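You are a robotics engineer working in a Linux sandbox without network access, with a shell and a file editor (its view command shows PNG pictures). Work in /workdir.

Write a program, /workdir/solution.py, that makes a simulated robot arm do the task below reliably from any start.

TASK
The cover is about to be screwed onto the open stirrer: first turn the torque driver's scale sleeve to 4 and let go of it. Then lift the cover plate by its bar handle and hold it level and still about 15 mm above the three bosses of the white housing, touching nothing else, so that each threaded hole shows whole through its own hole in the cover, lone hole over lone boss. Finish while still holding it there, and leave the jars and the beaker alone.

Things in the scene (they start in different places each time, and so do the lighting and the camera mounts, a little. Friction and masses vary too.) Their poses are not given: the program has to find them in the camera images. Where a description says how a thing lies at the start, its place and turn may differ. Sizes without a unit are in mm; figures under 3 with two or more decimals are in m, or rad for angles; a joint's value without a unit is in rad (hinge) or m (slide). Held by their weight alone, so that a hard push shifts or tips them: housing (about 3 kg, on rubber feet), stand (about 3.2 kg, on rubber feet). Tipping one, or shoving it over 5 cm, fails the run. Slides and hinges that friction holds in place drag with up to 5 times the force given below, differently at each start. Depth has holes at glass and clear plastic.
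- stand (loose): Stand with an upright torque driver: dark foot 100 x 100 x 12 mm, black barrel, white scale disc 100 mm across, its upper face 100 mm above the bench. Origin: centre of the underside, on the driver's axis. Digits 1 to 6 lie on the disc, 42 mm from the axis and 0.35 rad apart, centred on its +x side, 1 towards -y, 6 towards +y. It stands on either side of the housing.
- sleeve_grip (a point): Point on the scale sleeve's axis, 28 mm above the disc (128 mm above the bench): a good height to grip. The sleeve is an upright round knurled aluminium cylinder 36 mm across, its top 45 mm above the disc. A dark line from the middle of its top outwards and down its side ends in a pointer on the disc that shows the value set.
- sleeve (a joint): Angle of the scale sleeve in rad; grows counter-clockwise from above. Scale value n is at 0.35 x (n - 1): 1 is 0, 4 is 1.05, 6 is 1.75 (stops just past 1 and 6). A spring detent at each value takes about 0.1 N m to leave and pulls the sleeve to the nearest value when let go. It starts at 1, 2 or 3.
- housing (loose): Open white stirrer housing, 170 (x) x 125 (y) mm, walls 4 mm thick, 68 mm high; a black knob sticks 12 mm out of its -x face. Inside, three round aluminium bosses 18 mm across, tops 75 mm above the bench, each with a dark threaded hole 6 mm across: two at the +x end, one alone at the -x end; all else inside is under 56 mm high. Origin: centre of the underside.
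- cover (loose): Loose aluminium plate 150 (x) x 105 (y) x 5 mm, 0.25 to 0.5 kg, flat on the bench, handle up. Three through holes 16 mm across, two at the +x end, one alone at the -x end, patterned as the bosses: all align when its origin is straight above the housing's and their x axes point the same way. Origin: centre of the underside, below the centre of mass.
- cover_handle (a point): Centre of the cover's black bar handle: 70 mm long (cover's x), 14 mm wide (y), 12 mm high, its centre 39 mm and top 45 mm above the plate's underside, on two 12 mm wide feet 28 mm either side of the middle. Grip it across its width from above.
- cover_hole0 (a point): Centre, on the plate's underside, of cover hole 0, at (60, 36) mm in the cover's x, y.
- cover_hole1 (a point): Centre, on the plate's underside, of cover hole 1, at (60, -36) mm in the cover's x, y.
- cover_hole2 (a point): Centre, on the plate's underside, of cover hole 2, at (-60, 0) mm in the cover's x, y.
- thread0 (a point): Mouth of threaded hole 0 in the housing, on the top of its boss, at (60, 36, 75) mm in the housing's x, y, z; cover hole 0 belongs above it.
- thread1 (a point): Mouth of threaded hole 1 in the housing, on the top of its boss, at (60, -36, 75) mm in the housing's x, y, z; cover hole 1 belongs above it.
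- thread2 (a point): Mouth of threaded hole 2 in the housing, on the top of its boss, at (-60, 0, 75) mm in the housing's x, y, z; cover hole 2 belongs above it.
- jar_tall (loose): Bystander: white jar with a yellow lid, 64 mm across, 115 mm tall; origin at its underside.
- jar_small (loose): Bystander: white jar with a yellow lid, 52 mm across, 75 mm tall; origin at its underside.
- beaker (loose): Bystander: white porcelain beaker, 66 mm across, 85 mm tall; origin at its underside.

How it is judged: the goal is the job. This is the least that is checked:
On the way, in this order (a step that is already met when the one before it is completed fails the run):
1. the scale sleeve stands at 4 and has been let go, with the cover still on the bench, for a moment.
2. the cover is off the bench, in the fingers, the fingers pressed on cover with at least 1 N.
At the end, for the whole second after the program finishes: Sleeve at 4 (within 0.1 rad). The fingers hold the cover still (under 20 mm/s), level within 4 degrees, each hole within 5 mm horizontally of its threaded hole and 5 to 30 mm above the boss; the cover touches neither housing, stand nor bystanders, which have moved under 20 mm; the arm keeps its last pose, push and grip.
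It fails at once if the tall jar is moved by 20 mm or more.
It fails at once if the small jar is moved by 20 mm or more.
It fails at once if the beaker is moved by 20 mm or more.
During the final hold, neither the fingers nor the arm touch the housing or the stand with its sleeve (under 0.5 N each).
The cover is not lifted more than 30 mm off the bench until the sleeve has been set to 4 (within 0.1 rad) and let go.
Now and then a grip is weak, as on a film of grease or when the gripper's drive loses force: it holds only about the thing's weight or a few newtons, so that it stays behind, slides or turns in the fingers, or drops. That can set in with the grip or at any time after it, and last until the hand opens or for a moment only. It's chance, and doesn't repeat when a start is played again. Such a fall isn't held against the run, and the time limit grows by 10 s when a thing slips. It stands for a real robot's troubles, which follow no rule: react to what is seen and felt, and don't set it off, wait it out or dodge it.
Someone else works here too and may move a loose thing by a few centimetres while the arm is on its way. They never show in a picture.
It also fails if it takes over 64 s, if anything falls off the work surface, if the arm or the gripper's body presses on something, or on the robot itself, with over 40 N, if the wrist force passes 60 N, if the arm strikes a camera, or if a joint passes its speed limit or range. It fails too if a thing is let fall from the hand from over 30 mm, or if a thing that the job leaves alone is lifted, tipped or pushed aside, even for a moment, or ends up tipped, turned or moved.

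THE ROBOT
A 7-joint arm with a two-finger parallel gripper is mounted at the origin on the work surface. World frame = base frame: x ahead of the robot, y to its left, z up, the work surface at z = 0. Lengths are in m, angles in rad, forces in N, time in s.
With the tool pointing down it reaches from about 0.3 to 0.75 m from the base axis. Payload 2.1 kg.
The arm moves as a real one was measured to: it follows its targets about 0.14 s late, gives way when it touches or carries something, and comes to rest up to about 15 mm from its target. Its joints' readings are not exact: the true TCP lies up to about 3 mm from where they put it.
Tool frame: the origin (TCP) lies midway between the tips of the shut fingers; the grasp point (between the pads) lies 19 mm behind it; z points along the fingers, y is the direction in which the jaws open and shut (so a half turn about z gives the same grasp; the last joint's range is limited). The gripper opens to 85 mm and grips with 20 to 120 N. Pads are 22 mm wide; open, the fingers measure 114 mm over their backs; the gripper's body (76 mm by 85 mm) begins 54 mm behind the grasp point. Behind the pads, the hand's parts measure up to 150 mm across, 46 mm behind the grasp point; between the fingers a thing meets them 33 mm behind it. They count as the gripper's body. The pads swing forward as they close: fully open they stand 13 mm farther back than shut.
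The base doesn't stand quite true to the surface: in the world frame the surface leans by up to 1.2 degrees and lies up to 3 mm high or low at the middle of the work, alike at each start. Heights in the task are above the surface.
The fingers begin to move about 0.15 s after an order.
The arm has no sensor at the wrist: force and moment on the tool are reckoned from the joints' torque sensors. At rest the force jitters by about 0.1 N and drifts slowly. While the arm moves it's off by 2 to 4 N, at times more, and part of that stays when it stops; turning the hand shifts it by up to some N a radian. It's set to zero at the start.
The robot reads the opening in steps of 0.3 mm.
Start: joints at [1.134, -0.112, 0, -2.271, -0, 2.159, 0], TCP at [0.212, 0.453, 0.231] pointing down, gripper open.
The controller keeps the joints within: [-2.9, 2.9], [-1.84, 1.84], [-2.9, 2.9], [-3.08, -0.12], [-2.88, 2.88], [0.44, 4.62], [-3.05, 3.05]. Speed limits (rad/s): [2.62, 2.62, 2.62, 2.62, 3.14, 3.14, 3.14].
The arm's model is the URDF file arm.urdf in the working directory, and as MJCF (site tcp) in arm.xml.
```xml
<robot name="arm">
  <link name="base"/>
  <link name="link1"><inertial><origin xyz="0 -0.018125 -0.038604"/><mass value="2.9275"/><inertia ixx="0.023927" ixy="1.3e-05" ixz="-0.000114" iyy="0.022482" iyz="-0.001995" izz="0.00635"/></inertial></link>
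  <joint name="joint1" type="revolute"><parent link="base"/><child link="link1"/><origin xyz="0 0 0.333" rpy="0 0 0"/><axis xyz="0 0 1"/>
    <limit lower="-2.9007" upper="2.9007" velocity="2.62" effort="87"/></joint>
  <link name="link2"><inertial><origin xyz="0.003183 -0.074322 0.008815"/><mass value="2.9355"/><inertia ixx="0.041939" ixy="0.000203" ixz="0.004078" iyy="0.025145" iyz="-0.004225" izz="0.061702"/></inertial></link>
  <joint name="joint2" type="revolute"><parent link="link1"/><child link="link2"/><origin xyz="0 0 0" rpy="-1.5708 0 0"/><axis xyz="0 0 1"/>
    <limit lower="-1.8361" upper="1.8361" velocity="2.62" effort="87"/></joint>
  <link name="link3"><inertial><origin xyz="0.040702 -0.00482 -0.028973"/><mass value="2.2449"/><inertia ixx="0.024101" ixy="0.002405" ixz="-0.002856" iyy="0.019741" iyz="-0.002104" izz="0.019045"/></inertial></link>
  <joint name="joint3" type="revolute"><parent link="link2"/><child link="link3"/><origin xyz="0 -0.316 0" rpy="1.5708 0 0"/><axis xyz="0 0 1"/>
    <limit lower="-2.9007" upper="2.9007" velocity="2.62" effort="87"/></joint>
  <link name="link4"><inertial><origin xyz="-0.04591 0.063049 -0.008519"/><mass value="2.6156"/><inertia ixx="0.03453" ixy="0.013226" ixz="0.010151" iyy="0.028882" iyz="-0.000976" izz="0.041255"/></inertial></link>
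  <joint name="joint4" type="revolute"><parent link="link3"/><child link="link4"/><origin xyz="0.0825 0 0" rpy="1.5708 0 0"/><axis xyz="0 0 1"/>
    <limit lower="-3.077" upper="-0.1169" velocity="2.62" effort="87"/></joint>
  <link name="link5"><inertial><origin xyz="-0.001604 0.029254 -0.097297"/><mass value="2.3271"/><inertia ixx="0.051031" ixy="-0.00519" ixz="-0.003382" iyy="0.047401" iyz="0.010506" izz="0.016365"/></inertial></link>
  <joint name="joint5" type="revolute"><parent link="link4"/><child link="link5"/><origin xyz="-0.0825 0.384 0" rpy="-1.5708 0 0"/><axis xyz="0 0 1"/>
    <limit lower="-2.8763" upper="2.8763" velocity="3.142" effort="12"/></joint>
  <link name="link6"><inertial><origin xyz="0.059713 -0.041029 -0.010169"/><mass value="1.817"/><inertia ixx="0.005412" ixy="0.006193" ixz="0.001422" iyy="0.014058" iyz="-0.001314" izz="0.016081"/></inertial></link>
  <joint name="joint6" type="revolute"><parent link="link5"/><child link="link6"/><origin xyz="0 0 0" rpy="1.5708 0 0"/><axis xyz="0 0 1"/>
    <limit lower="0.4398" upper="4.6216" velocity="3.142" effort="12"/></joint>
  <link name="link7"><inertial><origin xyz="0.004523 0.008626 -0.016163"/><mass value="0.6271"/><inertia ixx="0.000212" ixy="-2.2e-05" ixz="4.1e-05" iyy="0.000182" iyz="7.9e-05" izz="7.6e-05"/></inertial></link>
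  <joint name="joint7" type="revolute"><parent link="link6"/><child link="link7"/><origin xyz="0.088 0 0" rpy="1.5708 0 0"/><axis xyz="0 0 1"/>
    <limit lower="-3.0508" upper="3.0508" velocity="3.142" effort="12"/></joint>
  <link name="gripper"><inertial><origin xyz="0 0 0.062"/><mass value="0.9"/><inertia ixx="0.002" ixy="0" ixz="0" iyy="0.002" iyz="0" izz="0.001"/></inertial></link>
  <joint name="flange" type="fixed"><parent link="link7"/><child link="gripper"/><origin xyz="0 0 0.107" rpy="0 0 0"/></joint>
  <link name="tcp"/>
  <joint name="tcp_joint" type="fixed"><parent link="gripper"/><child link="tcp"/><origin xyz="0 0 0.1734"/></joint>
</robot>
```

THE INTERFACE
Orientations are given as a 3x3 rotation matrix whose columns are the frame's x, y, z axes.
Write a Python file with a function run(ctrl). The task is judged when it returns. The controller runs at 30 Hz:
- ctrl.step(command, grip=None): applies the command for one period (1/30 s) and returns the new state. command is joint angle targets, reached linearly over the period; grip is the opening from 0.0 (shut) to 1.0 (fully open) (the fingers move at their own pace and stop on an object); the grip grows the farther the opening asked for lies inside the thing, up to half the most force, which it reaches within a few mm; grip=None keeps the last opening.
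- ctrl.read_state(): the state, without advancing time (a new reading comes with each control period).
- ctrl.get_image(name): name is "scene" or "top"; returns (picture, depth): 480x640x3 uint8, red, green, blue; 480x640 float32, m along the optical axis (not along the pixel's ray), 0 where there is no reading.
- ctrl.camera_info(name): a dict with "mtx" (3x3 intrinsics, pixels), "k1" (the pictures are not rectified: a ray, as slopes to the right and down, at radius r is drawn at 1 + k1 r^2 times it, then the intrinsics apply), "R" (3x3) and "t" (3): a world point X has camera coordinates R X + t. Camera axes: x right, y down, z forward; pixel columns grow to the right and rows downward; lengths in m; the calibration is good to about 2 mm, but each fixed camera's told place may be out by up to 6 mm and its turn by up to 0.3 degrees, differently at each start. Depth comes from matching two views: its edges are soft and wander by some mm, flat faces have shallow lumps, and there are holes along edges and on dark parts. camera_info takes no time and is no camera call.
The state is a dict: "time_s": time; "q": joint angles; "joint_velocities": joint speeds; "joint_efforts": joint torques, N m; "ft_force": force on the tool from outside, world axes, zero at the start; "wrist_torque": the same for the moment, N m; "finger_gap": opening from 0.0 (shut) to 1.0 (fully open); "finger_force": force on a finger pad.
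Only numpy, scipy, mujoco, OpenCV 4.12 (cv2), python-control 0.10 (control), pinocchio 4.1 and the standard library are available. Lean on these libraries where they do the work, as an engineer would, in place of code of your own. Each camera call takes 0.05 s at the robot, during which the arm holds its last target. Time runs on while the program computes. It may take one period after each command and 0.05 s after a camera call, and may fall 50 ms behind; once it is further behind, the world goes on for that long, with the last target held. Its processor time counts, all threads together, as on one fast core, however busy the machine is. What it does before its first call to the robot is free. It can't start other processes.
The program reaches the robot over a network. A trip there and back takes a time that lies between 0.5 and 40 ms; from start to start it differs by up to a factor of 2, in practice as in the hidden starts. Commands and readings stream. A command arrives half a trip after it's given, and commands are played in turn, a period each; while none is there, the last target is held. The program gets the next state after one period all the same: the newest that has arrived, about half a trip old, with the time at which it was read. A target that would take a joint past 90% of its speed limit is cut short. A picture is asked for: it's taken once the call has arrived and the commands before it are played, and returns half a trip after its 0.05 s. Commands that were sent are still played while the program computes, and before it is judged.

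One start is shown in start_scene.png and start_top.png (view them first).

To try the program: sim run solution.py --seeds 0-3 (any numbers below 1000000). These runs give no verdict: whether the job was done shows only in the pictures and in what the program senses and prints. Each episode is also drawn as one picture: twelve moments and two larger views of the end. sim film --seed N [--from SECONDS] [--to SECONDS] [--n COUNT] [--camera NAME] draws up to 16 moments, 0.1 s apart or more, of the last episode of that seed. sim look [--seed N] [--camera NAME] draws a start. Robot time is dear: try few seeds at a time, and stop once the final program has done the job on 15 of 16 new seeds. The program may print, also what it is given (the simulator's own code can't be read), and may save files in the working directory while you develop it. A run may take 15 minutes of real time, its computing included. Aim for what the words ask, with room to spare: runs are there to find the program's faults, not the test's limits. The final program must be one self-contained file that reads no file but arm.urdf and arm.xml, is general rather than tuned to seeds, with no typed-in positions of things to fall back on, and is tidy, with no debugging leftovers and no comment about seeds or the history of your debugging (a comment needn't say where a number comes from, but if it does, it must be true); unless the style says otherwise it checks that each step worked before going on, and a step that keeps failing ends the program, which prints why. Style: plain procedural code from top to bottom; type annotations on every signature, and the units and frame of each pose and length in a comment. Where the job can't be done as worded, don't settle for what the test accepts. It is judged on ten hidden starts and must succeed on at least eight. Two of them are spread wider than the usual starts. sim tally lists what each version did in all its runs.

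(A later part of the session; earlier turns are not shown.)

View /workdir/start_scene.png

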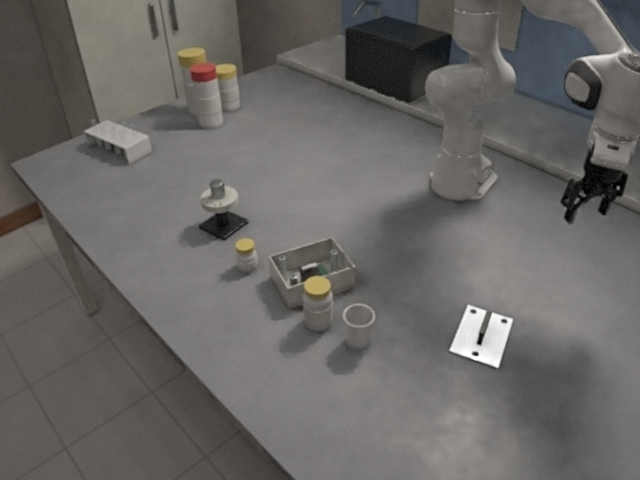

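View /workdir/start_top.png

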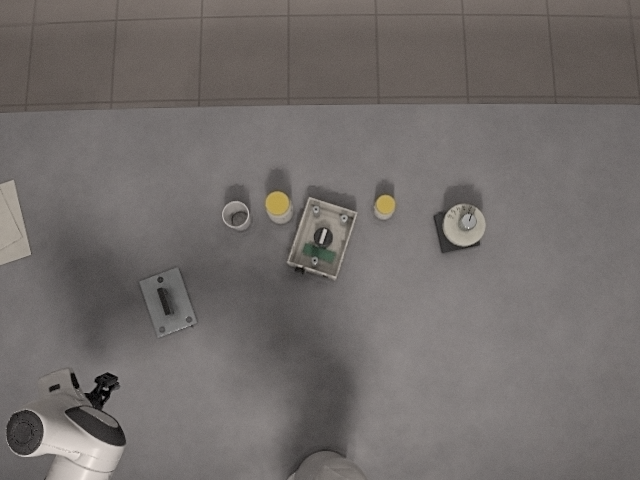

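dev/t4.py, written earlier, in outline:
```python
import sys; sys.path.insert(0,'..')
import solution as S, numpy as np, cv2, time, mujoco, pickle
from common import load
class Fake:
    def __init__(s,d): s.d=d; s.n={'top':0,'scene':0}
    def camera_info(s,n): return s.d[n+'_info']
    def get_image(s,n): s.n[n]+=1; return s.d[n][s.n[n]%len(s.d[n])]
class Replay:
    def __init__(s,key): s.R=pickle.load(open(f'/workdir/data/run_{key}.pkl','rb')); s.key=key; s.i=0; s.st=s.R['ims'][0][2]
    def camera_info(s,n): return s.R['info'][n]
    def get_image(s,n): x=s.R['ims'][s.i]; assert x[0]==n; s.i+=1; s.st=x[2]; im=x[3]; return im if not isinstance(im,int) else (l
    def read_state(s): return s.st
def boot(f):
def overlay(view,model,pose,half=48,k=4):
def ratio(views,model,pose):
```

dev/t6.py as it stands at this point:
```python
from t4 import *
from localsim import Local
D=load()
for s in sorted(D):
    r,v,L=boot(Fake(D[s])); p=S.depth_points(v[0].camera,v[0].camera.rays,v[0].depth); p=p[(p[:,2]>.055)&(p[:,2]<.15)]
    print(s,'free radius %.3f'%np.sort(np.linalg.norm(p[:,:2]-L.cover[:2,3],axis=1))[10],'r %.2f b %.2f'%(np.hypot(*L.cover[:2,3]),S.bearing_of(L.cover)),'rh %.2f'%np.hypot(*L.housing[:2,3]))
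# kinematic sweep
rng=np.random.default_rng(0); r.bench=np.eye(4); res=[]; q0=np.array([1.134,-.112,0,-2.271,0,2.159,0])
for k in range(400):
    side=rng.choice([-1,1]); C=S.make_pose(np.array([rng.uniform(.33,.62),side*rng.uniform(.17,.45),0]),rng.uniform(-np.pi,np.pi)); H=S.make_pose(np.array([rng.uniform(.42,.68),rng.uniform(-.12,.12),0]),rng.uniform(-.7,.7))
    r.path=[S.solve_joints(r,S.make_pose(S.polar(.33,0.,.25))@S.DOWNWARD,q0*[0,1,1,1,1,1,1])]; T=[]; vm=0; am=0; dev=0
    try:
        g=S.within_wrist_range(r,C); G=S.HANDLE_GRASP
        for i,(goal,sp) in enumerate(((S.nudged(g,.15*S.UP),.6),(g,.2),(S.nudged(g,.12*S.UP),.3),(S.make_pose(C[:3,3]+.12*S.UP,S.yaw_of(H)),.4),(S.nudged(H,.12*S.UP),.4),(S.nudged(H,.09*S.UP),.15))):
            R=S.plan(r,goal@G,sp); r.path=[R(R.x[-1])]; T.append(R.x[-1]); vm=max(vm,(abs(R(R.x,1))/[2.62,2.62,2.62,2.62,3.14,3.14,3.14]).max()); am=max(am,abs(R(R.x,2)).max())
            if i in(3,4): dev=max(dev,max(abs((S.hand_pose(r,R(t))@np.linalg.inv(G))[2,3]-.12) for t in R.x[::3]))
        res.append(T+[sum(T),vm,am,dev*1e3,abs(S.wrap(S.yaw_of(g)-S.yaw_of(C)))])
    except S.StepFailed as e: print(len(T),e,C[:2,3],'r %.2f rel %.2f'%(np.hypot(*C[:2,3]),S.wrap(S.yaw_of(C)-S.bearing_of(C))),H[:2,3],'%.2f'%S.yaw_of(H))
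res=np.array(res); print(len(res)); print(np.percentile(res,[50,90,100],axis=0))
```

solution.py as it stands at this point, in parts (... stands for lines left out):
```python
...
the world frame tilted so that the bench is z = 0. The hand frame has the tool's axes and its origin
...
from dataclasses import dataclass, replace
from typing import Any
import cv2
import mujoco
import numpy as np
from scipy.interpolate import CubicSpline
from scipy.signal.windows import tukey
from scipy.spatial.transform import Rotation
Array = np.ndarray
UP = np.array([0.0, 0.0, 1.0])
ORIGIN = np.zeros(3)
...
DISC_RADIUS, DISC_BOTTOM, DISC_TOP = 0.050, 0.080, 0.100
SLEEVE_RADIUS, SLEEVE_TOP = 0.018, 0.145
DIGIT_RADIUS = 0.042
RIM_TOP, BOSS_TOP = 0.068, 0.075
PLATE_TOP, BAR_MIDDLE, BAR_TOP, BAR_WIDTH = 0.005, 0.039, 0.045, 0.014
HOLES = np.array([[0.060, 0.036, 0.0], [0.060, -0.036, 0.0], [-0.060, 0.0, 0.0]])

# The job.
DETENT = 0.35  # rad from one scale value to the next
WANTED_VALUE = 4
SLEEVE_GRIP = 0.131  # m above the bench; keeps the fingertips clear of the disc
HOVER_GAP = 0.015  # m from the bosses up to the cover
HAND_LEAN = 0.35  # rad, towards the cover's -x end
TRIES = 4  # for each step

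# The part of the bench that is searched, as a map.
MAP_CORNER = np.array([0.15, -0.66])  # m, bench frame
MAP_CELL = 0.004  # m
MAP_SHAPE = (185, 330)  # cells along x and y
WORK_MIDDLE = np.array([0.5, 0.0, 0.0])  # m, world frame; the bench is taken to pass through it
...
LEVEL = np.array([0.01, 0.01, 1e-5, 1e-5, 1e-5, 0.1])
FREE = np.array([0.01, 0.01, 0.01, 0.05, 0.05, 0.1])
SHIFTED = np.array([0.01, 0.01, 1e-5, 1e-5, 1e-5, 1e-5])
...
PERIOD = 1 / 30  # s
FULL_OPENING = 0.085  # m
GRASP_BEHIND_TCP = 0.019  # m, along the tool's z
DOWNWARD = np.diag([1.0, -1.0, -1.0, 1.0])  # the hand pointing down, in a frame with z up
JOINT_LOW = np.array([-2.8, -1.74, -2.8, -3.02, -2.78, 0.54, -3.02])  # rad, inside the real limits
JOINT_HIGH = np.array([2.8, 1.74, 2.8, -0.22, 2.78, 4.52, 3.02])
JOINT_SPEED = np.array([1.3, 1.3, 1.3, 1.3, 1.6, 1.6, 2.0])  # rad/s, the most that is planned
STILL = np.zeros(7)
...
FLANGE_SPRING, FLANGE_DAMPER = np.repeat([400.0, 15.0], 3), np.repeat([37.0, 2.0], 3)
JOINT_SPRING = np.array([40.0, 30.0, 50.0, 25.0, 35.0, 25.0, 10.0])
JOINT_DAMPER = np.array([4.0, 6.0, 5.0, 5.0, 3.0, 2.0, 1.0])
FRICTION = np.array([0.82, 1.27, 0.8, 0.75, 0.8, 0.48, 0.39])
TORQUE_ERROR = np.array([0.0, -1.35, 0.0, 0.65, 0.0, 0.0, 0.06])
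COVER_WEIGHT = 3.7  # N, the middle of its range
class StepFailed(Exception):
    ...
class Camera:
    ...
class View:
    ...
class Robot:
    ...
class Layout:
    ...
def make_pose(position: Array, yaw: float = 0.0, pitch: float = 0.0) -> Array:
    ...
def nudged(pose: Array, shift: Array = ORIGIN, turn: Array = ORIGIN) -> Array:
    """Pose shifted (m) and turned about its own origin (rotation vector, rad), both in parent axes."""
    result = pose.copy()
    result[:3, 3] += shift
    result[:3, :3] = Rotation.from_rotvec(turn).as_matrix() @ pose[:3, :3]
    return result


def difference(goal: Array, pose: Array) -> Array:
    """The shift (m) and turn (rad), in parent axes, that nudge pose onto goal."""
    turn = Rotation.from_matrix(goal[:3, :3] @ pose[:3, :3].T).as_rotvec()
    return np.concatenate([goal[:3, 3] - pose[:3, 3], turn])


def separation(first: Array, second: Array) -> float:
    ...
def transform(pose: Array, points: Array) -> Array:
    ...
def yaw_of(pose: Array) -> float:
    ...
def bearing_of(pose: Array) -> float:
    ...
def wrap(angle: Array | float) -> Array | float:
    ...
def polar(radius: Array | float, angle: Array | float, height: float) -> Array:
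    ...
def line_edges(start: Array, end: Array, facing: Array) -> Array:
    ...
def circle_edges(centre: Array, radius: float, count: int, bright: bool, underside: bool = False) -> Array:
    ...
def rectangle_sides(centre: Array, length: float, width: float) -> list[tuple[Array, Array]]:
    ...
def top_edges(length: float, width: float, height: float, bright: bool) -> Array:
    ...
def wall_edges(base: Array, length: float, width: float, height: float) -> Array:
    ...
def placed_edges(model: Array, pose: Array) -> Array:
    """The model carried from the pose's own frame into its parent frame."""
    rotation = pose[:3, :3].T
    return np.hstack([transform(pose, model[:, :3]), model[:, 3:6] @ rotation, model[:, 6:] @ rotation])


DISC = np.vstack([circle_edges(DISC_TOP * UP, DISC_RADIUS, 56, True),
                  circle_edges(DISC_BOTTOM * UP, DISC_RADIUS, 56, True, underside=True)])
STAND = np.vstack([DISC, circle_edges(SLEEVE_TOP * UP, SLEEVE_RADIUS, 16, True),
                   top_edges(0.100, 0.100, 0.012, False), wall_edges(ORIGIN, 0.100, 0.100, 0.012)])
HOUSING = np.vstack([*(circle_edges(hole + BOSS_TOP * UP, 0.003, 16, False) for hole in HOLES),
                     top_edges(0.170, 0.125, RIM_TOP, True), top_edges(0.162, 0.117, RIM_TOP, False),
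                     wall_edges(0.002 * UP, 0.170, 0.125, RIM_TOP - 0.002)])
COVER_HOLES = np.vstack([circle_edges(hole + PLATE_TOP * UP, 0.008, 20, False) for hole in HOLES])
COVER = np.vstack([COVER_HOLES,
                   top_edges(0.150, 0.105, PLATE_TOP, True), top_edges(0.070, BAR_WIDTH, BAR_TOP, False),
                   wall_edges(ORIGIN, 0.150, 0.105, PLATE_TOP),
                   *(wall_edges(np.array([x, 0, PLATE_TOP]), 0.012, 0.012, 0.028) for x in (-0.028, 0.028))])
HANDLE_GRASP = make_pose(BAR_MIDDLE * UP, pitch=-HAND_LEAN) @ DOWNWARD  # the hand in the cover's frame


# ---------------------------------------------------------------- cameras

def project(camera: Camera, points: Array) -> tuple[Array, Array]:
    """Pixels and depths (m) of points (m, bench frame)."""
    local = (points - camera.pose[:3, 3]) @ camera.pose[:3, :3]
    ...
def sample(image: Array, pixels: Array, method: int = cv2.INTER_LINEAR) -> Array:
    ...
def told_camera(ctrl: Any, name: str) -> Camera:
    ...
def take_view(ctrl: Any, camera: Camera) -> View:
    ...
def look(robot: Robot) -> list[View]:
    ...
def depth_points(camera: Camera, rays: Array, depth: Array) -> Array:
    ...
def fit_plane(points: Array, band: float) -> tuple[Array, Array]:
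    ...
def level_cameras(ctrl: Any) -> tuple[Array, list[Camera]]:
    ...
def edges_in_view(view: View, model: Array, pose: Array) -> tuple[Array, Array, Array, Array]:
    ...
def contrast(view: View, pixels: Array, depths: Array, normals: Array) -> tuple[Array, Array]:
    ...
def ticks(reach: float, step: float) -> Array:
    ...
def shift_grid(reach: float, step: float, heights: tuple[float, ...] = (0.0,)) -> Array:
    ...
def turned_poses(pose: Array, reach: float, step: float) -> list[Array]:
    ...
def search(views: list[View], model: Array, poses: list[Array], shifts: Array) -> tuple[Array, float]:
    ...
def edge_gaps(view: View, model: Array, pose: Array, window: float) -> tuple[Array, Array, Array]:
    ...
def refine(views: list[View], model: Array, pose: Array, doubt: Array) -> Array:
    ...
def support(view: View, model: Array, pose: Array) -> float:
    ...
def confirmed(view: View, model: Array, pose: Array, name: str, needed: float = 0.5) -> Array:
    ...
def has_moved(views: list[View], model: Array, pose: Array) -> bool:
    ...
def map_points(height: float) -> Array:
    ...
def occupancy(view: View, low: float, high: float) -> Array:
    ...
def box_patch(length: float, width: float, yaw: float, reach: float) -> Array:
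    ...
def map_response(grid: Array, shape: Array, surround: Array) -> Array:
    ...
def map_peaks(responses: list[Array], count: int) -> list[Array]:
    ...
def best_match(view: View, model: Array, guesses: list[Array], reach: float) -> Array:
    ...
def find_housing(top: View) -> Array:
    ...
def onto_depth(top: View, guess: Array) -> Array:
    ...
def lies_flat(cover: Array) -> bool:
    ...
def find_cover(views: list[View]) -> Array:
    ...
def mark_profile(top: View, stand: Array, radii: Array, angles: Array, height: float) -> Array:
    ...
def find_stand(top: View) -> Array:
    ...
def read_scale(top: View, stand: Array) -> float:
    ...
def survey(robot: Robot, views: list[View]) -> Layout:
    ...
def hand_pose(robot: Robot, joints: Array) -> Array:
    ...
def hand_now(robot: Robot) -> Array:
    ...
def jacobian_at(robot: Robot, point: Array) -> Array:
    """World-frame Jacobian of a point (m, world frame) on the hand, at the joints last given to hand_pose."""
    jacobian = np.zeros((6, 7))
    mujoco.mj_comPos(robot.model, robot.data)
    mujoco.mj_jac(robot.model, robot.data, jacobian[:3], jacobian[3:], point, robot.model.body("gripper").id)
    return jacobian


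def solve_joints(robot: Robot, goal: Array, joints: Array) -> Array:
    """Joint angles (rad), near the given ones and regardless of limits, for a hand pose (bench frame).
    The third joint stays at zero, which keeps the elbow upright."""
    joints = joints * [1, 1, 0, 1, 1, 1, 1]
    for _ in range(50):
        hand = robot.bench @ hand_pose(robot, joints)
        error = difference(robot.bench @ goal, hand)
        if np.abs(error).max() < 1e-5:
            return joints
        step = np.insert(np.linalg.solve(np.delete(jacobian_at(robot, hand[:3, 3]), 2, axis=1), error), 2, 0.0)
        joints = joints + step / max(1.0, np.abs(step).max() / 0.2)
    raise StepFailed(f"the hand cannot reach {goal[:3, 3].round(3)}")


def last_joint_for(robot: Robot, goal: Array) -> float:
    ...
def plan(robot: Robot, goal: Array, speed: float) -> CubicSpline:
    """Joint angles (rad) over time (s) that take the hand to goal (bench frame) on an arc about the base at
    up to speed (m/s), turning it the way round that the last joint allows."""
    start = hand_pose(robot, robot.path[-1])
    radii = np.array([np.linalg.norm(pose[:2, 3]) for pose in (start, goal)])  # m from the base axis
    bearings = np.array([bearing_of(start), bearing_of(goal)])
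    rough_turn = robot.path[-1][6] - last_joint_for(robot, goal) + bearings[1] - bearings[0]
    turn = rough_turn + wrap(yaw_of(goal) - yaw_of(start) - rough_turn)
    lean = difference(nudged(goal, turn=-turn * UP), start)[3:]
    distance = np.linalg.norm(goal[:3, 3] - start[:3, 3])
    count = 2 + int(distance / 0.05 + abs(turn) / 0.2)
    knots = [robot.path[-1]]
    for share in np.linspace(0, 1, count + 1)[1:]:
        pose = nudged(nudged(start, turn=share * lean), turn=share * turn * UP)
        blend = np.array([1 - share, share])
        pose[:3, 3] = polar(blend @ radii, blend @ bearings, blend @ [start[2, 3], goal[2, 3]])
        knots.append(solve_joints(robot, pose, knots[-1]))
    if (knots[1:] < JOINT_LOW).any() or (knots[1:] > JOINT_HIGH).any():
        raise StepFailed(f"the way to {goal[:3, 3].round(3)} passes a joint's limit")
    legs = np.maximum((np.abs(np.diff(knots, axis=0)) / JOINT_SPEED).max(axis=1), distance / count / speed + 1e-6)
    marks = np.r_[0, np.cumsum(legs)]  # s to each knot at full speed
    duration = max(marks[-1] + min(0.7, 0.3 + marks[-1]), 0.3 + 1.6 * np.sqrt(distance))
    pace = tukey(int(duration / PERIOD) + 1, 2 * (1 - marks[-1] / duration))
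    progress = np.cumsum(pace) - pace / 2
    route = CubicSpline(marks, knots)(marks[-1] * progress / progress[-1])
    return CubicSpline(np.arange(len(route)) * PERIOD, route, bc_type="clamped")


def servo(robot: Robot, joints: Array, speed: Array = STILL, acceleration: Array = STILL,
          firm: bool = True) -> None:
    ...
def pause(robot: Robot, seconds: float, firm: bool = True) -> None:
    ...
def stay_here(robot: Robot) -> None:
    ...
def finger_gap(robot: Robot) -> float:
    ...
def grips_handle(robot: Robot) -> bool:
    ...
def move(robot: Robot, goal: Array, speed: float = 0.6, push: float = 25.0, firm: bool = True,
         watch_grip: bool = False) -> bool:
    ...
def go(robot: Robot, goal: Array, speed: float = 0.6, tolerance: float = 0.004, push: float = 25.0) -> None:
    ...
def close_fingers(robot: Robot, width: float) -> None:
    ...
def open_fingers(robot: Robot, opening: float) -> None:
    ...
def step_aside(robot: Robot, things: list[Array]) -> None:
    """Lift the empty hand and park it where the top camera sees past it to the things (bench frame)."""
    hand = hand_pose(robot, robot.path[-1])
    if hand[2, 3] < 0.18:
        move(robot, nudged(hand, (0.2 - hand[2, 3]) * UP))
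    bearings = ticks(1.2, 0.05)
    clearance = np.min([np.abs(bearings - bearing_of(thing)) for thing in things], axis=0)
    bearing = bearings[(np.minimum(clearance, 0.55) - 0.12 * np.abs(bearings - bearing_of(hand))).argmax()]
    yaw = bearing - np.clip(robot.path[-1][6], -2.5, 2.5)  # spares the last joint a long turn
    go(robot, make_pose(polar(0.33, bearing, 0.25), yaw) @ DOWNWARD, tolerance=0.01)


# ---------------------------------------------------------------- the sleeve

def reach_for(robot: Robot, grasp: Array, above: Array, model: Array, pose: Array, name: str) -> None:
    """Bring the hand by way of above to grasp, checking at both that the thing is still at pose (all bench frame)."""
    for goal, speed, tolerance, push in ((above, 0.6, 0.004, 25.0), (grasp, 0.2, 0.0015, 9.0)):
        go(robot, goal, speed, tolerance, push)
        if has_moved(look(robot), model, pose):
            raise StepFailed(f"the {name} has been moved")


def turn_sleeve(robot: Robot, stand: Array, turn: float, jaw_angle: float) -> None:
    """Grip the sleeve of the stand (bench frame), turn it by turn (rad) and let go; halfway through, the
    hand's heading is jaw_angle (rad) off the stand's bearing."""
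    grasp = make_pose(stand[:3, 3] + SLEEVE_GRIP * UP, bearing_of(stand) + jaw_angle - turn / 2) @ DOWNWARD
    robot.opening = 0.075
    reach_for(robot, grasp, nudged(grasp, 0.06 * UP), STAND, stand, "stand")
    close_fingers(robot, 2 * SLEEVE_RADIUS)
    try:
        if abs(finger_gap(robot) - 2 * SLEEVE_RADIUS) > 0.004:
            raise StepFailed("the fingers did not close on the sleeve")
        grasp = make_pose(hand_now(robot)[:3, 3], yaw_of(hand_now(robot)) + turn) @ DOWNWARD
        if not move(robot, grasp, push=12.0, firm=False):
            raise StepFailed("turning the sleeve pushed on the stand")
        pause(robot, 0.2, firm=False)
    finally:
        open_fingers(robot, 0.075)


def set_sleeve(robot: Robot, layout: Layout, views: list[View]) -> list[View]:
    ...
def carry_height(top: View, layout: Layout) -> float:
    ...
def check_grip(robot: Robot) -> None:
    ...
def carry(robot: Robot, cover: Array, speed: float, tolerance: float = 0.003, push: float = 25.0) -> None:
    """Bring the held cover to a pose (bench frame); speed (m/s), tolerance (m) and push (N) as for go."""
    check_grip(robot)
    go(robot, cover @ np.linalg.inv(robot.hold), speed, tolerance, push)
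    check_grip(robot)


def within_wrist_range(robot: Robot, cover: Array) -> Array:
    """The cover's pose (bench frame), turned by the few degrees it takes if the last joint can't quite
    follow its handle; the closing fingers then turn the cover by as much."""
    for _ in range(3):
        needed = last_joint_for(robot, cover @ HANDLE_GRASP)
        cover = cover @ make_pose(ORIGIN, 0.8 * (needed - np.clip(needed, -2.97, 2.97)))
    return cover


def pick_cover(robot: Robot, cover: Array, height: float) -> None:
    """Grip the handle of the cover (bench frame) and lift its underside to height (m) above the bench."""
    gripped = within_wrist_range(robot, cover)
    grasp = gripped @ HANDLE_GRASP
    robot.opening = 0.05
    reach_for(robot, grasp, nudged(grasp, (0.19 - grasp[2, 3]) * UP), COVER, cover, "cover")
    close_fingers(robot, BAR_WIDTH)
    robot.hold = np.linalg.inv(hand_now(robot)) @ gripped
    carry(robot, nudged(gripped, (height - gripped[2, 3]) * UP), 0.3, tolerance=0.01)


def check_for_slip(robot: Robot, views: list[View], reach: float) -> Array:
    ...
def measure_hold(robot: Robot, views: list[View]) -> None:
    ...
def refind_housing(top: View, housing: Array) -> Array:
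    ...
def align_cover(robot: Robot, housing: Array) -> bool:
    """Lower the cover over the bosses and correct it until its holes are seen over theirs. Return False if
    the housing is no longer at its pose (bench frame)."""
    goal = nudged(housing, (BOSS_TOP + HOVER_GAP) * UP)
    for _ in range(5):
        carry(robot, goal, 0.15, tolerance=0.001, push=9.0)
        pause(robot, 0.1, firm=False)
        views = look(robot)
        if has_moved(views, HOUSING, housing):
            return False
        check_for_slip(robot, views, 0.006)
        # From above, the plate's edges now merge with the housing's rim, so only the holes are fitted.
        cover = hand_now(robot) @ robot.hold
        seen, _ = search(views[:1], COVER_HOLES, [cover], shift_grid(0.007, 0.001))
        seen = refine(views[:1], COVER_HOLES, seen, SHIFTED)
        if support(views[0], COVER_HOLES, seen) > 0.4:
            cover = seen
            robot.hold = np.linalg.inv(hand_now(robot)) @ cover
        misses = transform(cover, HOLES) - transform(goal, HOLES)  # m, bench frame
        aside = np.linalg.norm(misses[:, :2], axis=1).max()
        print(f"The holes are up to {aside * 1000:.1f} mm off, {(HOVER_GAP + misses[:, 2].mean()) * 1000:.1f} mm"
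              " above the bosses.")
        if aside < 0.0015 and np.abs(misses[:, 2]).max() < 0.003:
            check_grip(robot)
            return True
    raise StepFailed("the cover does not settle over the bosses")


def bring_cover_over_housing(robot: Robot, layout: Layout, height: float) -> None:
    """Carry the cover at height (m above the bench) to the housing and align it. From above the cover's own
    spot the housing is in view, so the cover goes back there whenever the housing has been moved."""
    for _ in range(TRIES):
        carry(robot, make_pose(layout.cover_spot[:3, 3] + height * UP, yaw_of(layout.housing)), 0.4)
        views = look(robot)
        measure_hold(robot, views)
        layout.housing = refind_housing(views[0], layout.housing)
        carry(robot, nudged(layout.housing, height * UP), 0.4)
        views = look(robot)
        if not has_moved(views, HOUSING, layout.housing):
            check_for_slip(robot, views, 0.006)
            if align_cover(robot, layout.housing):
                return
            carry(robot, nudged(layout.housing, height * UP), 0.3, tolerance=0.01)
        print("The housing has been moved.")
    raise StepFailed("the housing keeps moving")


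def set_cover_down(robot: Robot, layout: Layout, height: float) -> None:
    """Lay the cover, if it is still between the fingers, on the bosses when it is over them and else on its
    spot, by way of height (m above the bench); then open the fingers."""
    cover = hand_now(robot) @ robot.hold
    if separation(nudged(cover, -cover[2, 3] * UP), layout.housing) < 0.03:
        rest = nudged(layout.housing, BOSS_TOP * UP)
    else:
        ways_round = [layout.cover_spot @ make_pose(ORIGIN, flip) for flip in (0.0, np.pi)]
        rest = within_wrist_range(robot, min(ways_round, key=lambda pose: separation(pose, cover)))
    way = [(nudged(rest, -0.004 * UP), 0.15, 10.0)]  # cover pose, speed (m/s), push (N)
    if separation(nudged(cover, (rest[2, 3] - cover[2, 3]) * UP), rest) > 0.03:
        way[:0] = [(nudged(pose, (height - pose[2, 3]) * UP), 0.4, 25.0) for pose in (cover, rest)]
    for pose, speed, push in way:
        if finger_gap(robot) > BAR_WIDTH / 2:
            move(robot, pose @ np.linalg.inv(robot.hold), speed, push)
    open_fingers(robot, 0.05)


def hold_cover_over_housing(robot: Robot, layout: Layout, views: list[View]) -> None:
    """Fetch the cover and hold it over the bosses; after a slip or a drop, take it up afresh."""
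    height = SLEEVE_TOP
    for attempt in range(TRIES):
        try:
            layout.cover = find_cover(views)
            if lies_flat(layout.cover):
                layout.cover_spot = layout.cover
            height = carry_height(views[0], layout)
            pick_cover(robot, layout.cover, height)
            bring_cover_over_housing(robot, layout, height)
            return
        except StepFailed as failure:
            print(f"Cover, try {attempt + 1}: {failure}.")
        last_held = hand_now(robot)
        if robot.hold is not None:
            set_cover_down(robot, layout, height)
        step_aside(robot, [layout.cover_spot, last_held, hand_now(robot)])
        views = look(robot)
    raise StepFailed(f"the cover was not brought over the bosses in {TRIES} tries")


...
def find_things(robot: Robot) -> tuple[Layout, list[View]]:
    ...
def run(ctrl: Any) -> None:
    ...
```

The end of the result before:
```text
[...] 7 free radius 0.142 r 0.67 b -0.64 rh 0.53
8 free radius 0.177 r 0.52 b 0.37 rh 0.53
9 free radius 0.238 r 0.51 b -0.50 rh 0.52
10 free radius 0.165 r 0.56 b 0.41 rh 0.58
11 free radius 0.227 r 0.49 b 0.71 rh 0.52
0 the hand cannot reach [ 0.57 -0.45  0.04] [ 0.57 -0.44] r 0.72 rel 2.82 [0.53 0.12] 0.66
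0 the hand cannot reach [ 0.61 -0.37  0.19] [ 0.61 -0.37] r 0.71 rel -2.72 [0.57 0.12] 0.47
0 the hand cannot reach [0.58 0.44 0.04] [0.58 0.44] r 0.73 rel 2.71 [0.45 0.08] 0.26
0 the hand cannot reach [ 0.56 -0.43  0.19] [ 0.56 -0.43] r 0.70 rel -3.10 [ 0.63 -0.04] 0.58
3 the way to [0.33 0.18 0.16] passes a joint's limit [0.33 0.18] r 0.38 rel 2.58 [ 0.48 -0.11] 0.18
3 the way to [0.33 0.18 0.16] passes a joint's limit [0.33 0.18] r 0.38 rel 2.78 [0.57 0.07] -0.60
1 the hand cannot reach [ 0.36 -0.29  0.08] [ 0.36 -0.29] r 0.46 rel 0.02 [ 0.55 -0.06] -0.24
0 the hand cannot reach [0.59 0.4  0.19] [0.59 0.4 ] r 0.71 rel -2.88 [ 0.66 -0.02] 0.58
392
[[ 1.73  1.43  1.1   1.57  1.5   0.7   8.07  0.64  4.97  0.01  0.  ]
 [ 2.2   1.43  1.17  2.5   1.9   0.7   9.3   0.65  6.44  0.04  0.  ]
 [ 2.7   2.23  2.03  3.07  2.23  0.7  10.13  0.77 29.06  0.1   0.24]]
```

```bash
cd /workdir/dev; cat > t7.py <<'E'
from t4 import *
r=S.Robot(None,m,mujoco.MjData(m),np.eye(4),[],{},[],0)
for z,rel in ((.09,0),(.09,.5),(.12,.9),(0,0),(0,1.),(0,3.),(.15,3.)):
  print('z',z,'rel',rel)
  for rad in ((.4,.45,.5,.55,.6) if rel<2 else (.6,.65,.7,.75)):
    o=[]
    for lean in (.35,.28,.21,.14,.07,0,-.14):
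        g=S.make_pose(np.array([rad,0,z]),rel)@S.make_pose(.039*S.UP,pitch=-lean)@S.DOWNWARD
        try:
            q=S.solve_joints(r,g,np.array([0,.2,0,-2.2,0,2.4,-rel])); h=S.hand_pose(r,q); J=np.delete(S.jacobian_at(r,h[:3,3]),2,1)
            o.append('%6.3f q4%5.2f q5%5.2f q6%5.2f'%(np.linalg.det(J),q[3],q[4],q[5]))
        except S.StepFailed: o.append(' '*30)
    print(' ',rad,'|'.join(o[:4]+o[5:6]))
E
python3 t7.py
```

```text
z 0.09 rel 0
  0.4 -0.004 q4-2.99 q5-0.00 q6 3.06|-0.007 q4-2.94 q5-0.00 q6 2.95|-0.010 q4-2.89 q5-0.00 q6 2.84|-0.014 q4-2.83 q5-0.00 q6 2.73|-0.023 q4-2.71 q5-0.00 q6 2.53
  0.45 -0.006 q4-2.84 q5-0.00 q6 3.05|-0.009 q4-2.79 q5-0.00 q6 2.94|-0.014 q4-2.73 q5-0.00 q6 2.82|-0.019 q4-2.67 q5-0.00 q6 2.72|-0.030 q4-2.55 q5-0.00 q6 2.51
  0.5 -0.008 q4-2.68 q5-0.00 q6 3.02|-0.013 q4-2.63 q5-0.00 q6 2.91|-0.019 q4-2.57 q5-0.00 q6 2.79|-0.025 q4-2.51 q5-0.00 q6 2.68|-0.037 q4-2.39 q5-0.00 q6 2.47
  0.55 -0.012 q4-2.52 q5-0.00 q6 2.98|-0.018 q4-2.46 q5-0.00 q6 2.86|-0.025 q4-2.41 q5-0.00 q6 2.75|-0.032 q4-2.34 q5-0.00 q6 2.64|-0.046 q4-2.21 q5-0.00 q6 2.42
  0.6 -0.017 q4-2.35 q5-0.00 q6 2.92|-0.025 q4-2.29 q5-0.00 q6 2.80|-0.032 q4-2.23 q5-0.00 q6 2.69|-0.040 q4-2.16 q5-0.00 q6 2.58|-0.054 q4-2.02 q5-0.00 q6 2.36
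z 0.09 rel 0.5
  0.4 -0.008 q4-2.91 q5 0.71 q6 2.90|-0.010 q4-2.89 q5 0.47 q6 2.85|-0.012 q4-2.86 q5 0.29 q6 2.78|-0.015 q4-2.81 q5 0.16 q6 2.70|-0.023 q4-2.71 q5-0.00 q6 2.53
  0.45 -0.012 q4-2.76 q5 0.69 q6 2.89|-0.014 q4-2.74 q5 0.45 q6 2.84|-0.017 q4-2.70 q5 0.28 q6 2.76|-0.020 q4-2.66 q5 0.16 q6 2.68|-0.030 q4-2.55 q5-0.00 q6 2.51
  0.5 -0.016 q4-2.61 q5 0.63 q6 2.87|-0.018 q4-2.58 q5 0.42 q6 2.81|-0.022 q4-2.54 q5 0.26 q6 2.73|-0.027 q4-2.50 q5 0.15 q6 2.65|-0.037 q4-2.39 q5-0.00 q6 2.47
  0.55 -0.021 q4-2.45 q5 0.57 q6 2.83|-0.024 q4-2.42 q5 0.38 q6 2.77|-0.029 q4-2.38 q5 0.24 q6 2.69|-0.034 q4-2.33 q5 0.13 q6 2.60|-0.046 q4-2.21 q5-0.00 q6 2.42
  0.6 -0.027 q4-2.28 q5 0.50 q6 2.79|-0.031 q4-2.25 q5 0.34 q6 2.72|-0.036 q4-2.20 q5 0.21 q6 2.63|-0.042 q4-2.14 q5 0.12 q6 2.54|-0.054 q4-2.02 q5-0.00 q6 2.36
z 0.12 rel 0.9
  0.4 -0.017 q4-2.83 q5 0.60 q6 2.62|-0.018 q4-2.81 q5 0.46 q6 2.60|-0.019 q4-2.79 q5 0.32 q6 2.57|-0.021 q4-2.76 q5 0.20 q6 2.54|-0.026 q4-2.69 q5-0.00 q6 2.44
  0.45 -0.022 q4-2.68 q5 0.60 q6 2.62|-0.023 q4-2.66 q5 0.46 q6 2.60|-0.025 q4-2.64 q5 0.32 q6 2.57|-0.027 q4-2.61 q5 0.20 q6 2.53|-0.033 q4-2.53 q5-0.00 q6 2.43
  0.5 -0.028 q4-2.52 q5 0.58 q6 2.61|-0.029 q4-2.50 q5 0.44 q6 2.59|-0.031 q4-2.48 q5 0.31 q6 2.55|-0.034 q4-2.45 q5 0.19 q6 2.51|-0.041 q4-2.37 q5-0.00 q6 2.40
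  0.55 -0.035 q4-2.36 q5 0.55 q6 2.58|-0.037 q4-2.34 q5 0.42 q6 2.55|-0.039 q4-2.31 q5 0.29 q6 2.52|-0.042 q4-2.27 q5 0.18 q6 2.47|-0.050 q4-2.19 q5-0.00 q6 2.35
  0.6 -0.042 q4-2.19 q5 0.52 q6 2.54|-0.044 q4-2.16 q5 0.39 q6 2.51|-0.047 q4-2.13 q5 0.27 q6 2.47|-0.050 q4-2.09 q5 0.17 q6 2.42|-0.058 q4-2.00 q5-0.00 q6 2.29
z 0 rel 0
  0.4  0.005 q4-2.95 q5 0.00 q6 3.44| 0.002 q4-2.92 q5 0.00 q6 3.31|-0.001 q4-2.87 q5-0.00 q6 3.18|-0.004 q4-2.83 q5-0.00 q6 3.05|-0.012 q4-2.72 q5-0.00 q6 2.82
  0.45  0.005 q4-2.80 q5 0.00 q6 3.36| 0.001 q4-2.76 q5 0.00 q6 3.23|-0.003 q4-2.72 q5-0.00 q6 3.11|-0.008 q4-2.67 q5-0.00 q6 2.99|-0.018 q4-2.56 q5-0.00 q6 2.76
  0.5  0.003 q4-2.65 q5 0.00 q6 3.28|-0.002 q4-2.61 q5-0.00 q6 3.16|-0.007 q4-2.56 q5-0.00 q6 3.04|-0.013 q4-2.51 q5-0.00 q6 2.92|-0.026 q4-2.40 q5-0.00 q6 2.69
  0.55 -0.000 q4-2.49 q5-0.00 q6 3.20|-0.006 q4-2.45 q5-0.00 q6 3.08|-0.013 q4-2.40 q5-0.00 q6 2.96|-0.020 q4-2.34 q5-0.00 q6 2.85|-0.035 q4-2.22 q5-0.00 q6 2.62
  0.6 -0.005 q4-2.32 q5-0.00 q6 3.12|-0.012 q4-2.27 q5-0.00 q6 3.00|-0.020 q4-2.22 q5-0.00 q6 2.88|-0.028 q4-2.16 q5-0.00 q6 2.77|-0.044 q4-2.03 q5-0.00 q6 2.54
z 0 rel 1.0
  0.4 -0.015 q4-2.72 q5 1.18 q6 2.83|-0.013 q4-2.73 q5 1.01 q6 2.87|-0.011 q4-2.75 q5 0.78 q6 2.89|-0.010 q4-2.76 q5 0.50 q6 2.90|-0.012 q4-2.72 q5-0.00 q6 2.82
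  0.45 -0.019 q4-2.59 q5 1.06 q6 2.80|-0.017 q4-2.60 q5 0.88 q6 2.84|-0.015 q4-2.61 q5 0.66 q6 2.85|-0.015 q4-2.61 q5 0.41 q6 2.85|-0.018 q4-2.56 q5-0.00 q6 2.76
  0.5 -0.024 q4-2.45 q5 0.95 q6 2.77|-0.022 q4-2.45 q5 0.76 q6 2.80|-0.021 q4-2.45 q5 0.55 q6 2.80|-0.021 q4-2.45 q5 0.34 q6 2.78|-0.026 q4-2.40 q5-0.00 q6 2.69
  0.55 -0.030 q4-2.30 q5 0.83 q6 2.73|-0.028 q4-2.30 q5 0.66 q6 2.75|-0.028 q4-2.29 q5 0.47 q6 2.74|-0.029 q4-2.28 q5 0.29 q6 2.72|-0.035 q4-2.22 q5-0.00 q6 2.62
  0.6 -0.036 q4-2.13 q5 0.73 q6 2.68|-0.035 q4-2.13 q5 0.57 q6 2.68|-0.035 q4-2.12 q5 0.40 q6 2.67|-0.037 q4-2.09 q5 0.25 q6 2.64|-0.044 q4-2.03 q5-0.00 q6 2.54
z 0 rel 3.0
  0.6 -0.072 q4-1.61 q5 0.05 q6 1.98|-0.069 q4-1.70 q5 0.04 q6 2.09|-0.064 q4-1.79 q5 0.03 q6 2.20|-0.058 q4-1.88 q5 0.03 q6 2.31|-0.044 q4-2.03 q5-0.00 q6 2.54
  0.65 -0.068 q4-1.31 q5 0.04 q6 1.84|-0.069 q4-1.44 q5 0.04 q6 1.97|-0.068 q4-1.55 q5 0.03 q6 2.09|-0.064 q4-1.64 q5 0.02 q6 2.21|-0.052 q4-1.82 q5-0.00 q6 2.44
  0.7 -0.038 q4-0.85 q5 0.04 q6 1.63|-0.054 q4-1.07 q5 0.04 q6 1.80|-0.061 q4-1.23 q5 0.03 q6 1.95|-0.064 q4-1.36 q5 0.02 q6 2.08|-0.058 q4-1.57 q5-0.00 q6 2.33
  0.75                               |                              |-0.012 q4-0.58 q5 0.03 q6 1.65|-0.044 q4-0.94 q5 0.02 q6 1.89|-0.056 q4-1.27 q5-0.00 q6 2.19
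z 0.15 rel 3.0
  0.6 -0.076 q4-1.53 q5 0.04 q6 1.70|-0.076 q4-1.63 q5 0.04 q6 1.81|-0.075 q4-1.73 q5 0.03 q6 1.91|-0.071 q4-1.82 q5 0.02 q6 2.02|-0.061 q4-1.98 q5-0.00 q6 2.23
  0.65 -0.065 q4-1.22 q5 0.04 q6 1.58|-0.071 q4-1.35 q5 0.04 q6 1.70|-0.073 q4-1.47 q5 0.03 q6 1.82|-0.073 q4-1.58 q5 0.02 q6 1.93|-0.067 q4-1.77 q5-0.00 q6 2.16
  0.7 -0.011 q4-0.58 q5 0.04 q6 1.30|-0.045 q4-0.94 q5 0.04 q6 1.53|-0.059 q4-1.13 q5 0.03 q6 1.68|-0.066 q4-1.28 q5 0.02 q6 1.82|-0.069 q4-1.52 q5-0.00 q6 2.07
  0.75                               |                              |                              |-0.031 q4-0.78 q5 0.02 q6 1.61|-0.060 q4-1.20 q5-0.00 q6 1.94
```

```bash
cd /workdir; python3 - <<'E'
exec(open('/workdir/dev/ed.py').read())
rep('''HANDLE_GRASP = make_pose(BAR_MIDDLE * UP, pitch=-HAND_LEAN) @ DOWNWARD  # the hand in the cover's frame
''','')
rep('''HAND_LEAN = 0.35  # rad, towards the cover's -x end''','''APPROACH_HEIGHT = 0.19  # m above the bench, of the grasp point; the fingertips then clear everything
MOST_LEAN = 0.35  # rad, of the hand towards the cover's -x end''')
between("def solve_joints","def plan",'''def arm_jacobian(robot: Robot, hand: Array) -> Array:
    """World-frame Jacobian of the hand (bench frame), as last returned by hand_pose, without the third joint."""
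    return np.delete(jacobian_at(robot, transform(robot.bench, hand[:3, 3])), 2, axis=1)


def solve_joints(robot: Robot, goal: Array, joints: Array | None = None) -> Array:
    """Joint angles (rad), regardless of limits, for a hand pose (bench frame): near the given ones, or else
    in the usual posture. The third joint stays at zero, which keeps the elbow upright."""
    if joints is None:
        joints = np.array([bearing_of(goal), 0.2, 0.0, -2.2, 0.0, 2.4, bearing_of(goal) - yaw_of(goal)])
    joints = joints * [1, 1, 0, 1, 1, 1, 1]
    for _ in range(50):
        hand = hand_pose(robot, joints)
        error = difference(robot.bench @ goal, robot.bench @ hand)
        if np.abs(error).max() < 1e-5:
            return joints
        step = np.insert(np.linalg.solve(arm_jacobian(robot, hand), error), 2, 0.0)
        joints = joints + step / max(1.0, np.abs(step).max() / 0.2)
    raise StepFailed(f"the hand cannot reach {goal[:3, 3].round(3)}")


def comfortable(robot: Robot, hand: Array) -> bool:
    """Whether the arm reaches a hand pose (bench frame) neither stretched, folded up nor near a singularity."""
    try:
        joints = solve_joints(robot, hand)
    except StepFailed:
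        return False
    return bool(-2.95 < joints[3] < -0.9 and np.linalg.det(arm_jacobian(robot, hand_pose(robot, joints))) < -0.007)


''')
rep("last_joint_for(robot, goal) + bearings","wrap(solve_joints(robot, goal)[6]) + bearings")
between("def within_wrist_range","    close_fingers(robot, BAR_WIDTH)",'''def waiting_pose(layout: Layout, height: float) -> Array:
    """Cover pose (bench frame) at height (m) above its own spot, already heading as the housing does."""
    return make_pose(layout.cover_spot[:3, 3] + height * UP, yaw_of(layout.housing))


def choose_grasp(robot: Robot, layout: Layout, height: float) -> Array:
    """The hand on the handle, in the cover's frame, leaning as far as is comfortable for the arm all the way
    to the housing with the cover carried at height (m above the bench)."""
    way = [layout.cover, at_height(layout.cover, APPROACH_HEIGHT - BAR_MIDDLE), waiting_pose(layout, height),
           make_pose(layout.cover_spot[:3, 3] + height * UP, bearing_of(layout.cover_spot)),
           at_height(layout.housing, height), at_height(layout.housing, BOSS_TOP + HOVER_GAP)]
    for lean in np.linspace(MOST_LEAN, 0, 8):
        grasp = make_pose(BAR_MIDDLE * UP, pitch=-lean) @ DOWNWARD
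        if all(comfortable(robot, cover @ grasp) for cover in way):
            break
    return grasp


def within_wrist_range(robot: Robot, cover: Array, grasp: Array) -> Array:
    """The cover's pose (bench frame), turned by a few degrees if the last joint could not otherwise give the
    grasp (cover's frame). Fingers that close on the handle turn the cover by as much."""
    for _ in range(3):
        needed = wrap(solve_joints(robot, cover @ grasp)[6])
        cover = cover @ make_pose(ORIGIN, 0.8 * (needed - np.clip(needed, -2.97, 2.97)))
    return cover


def pick_cover(robot: Robot, layout: Layout, height: float) -> None:
    """Grip the cover's handle and lift its underside to height (m) above the bench."""
    grasp = choose_grasp(robot, layout, height)
    gripped = within_wrist_range(robot, layout.cover, grasp)
    robot.opening = 0.05
    reach_for(robot, gripped @ grasp, COVER, layout.cover, "cover")
''')
rep("nudged(gripped, (height - gripped[2, 3]) * UP)","at_height(gripped, height)")
rep("pick_cover(robot, layout.cover, height)","pick_cover(robot, layout, height)")
between("def reach_for","        go(robot, goal, speed, tolerance, push)",'''def reach_for(robot: Robot, hand: Array, model: Array, pose: Array, name: str) -> None:
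    """Bring the hand over its pose, then down to it, checking at both stops that the thing is still at its own
    pose (both bench frame)."""
    stops = [(at_height(hand, APPROACH_HEIGHT), 0.6, 0.004, 25.0), (hand, 0.2, 0.0015, 9.0)]
    for goal, speed, tolerance, push in stops:  # bench frame, m/s, m, N
''')
rep('reach_for(robot, grasp, nudged(grasp, 0.06 * UP), STAND, stand, "stand")','reach_for(robot, grasp, STAND, stand, "stand")')
rep('''def difference(''','''def at_height(pose: Array, height: float) -> Array:
    """The pose (bench frame) moved straight up or down to a height (m)."""
    return nudged(pose, (height - pose[2, 3]) * UP)


def difference(''')
rep('''    if hand[2, 3] < 0.18:
        move(robot, nudged(hand, (0.2 - hand[2, 3]) * UP))''','''    if hand[2, 3] < APPROACH_HEIGHT - 0.01:
        move(robot, at_height(hand, APPROACH_HEIGHT))''')
rep("goal = nudged(housing, (BOSS_TOP + HOVER_GAP) * UP)","goal = at_height(housing, BOSS_TOP + HOVER_GAP)")
rep("carry(robot, make_pose(layout.cover_spot[:3, 3] + height * UP, yaw_of(layout.housing)), 0.4)","carry(robot, waiting_pose(layout, height), 0.4)")
s=s.replace("nudged(layout.housing, height * UP)","at_height(layout.housing, height)")
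between('''    cover = hand_now(robot) @ robot.hold
    if separation(nudged''','''    open_fingers(robot, 0.05)''','''    cover, grasp = hand_now(robot) @ robot.hold, np.linalg.inv(robot.hold)
    if separation(at_height(cover, 0.0), layout.housing) < 0.03:
        rest = at_height(layout.housing, BOSS_TOP)
    else:
        ways_round = [layout.cover_spot @ make_pose(ORIGIN, flip) for flip in (0.0, np.pi)]
        rest = min(ways_round, key=lambda pose: (not comfortable(robot, pose @ grasp), separation(pose, cover)))
        rest = within_wrist_range(robot, rest, grasp)
    way = [(nudged(rest, -0.004 * UP), 0.15, 10.0)]  # cover pose, speed (m/s), push (N)
    if separation(at_height(cover, rest[2, 3]), rest) > 0.03:
        way[:0] = [(at_height(pose, height), 0.4, 25.0) for pose in (cover, rest)]
    for pose, speed, push in way:
        if finger_gap(robot) > BAR_WIDTH / 2:
            move(robot, pose @ grasp, speed, push)
''')
save()
E
cd dev; python3 - <<'E'
s=open('t6.py').read()
s=s.replace("g=S.within_wrist_range(r,C); G=S.HANDLE_GRASP","G=S.choose_grasp(r,S.Layout(None,H,C,C),.12); g=S.within_wrist_range(r,C,G)").replace("res.append(T+[","res.append(T+[np.arcsin(abs(G[2,0])),").replace("range(400)","range(800)").replace("[50,90,100]","[0,10,50,90,100]").replace("for s in sorted(D):","for s in [0]:")
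open('t6.py','w').write(s)
s=open('check.py').read().replace(",q,q[2]);",",q);")
s+='''
_cg=choose_grasp
def choose_grasp(*a):
    g=_cg(*a); print('  [lean] %.2f t %.1f'%(np.arcsin(abs(g[2,0])),a[0].state['time_s']),a[1].cover[:3,3]*1e3,'%.2f'%yaw_of(a[1].cover),'h %.3f'%a[2]); return g
'''
open('check.py','w').write(s)
E
OMP_NUM_THREADS=1 OPENBLAS_NUM_THREADS=1 python3 t6.py
```

```text
0 free radius 0.099 r 0.61 b 0.37 rh 0.51
800
[[ 1.    1.43  1.07  0.3   0.73  0.67  0.05  5.57  0.36  3.01  0.    0.  ]
 [ 1.27  1.43  1.1   0.7   1.2   0.67  0.3   6.9   0.55  4.53  0.    0.  ]
 [ 1.7   1.43  1.1   1.57  1.53  0.7   0.35  8.1   0.64  4.87  0.01  0.  ]
 [ 2.2   1.43  1.1   2.5   1.9   0.7   0.35  9.4   0.65  6.41  0.04  0.  ]
 [ 2.57  1.83  1.63  3.1   2.23  0.7   0.35 10.43  0.66  8.76  0.1   0.24]]
```

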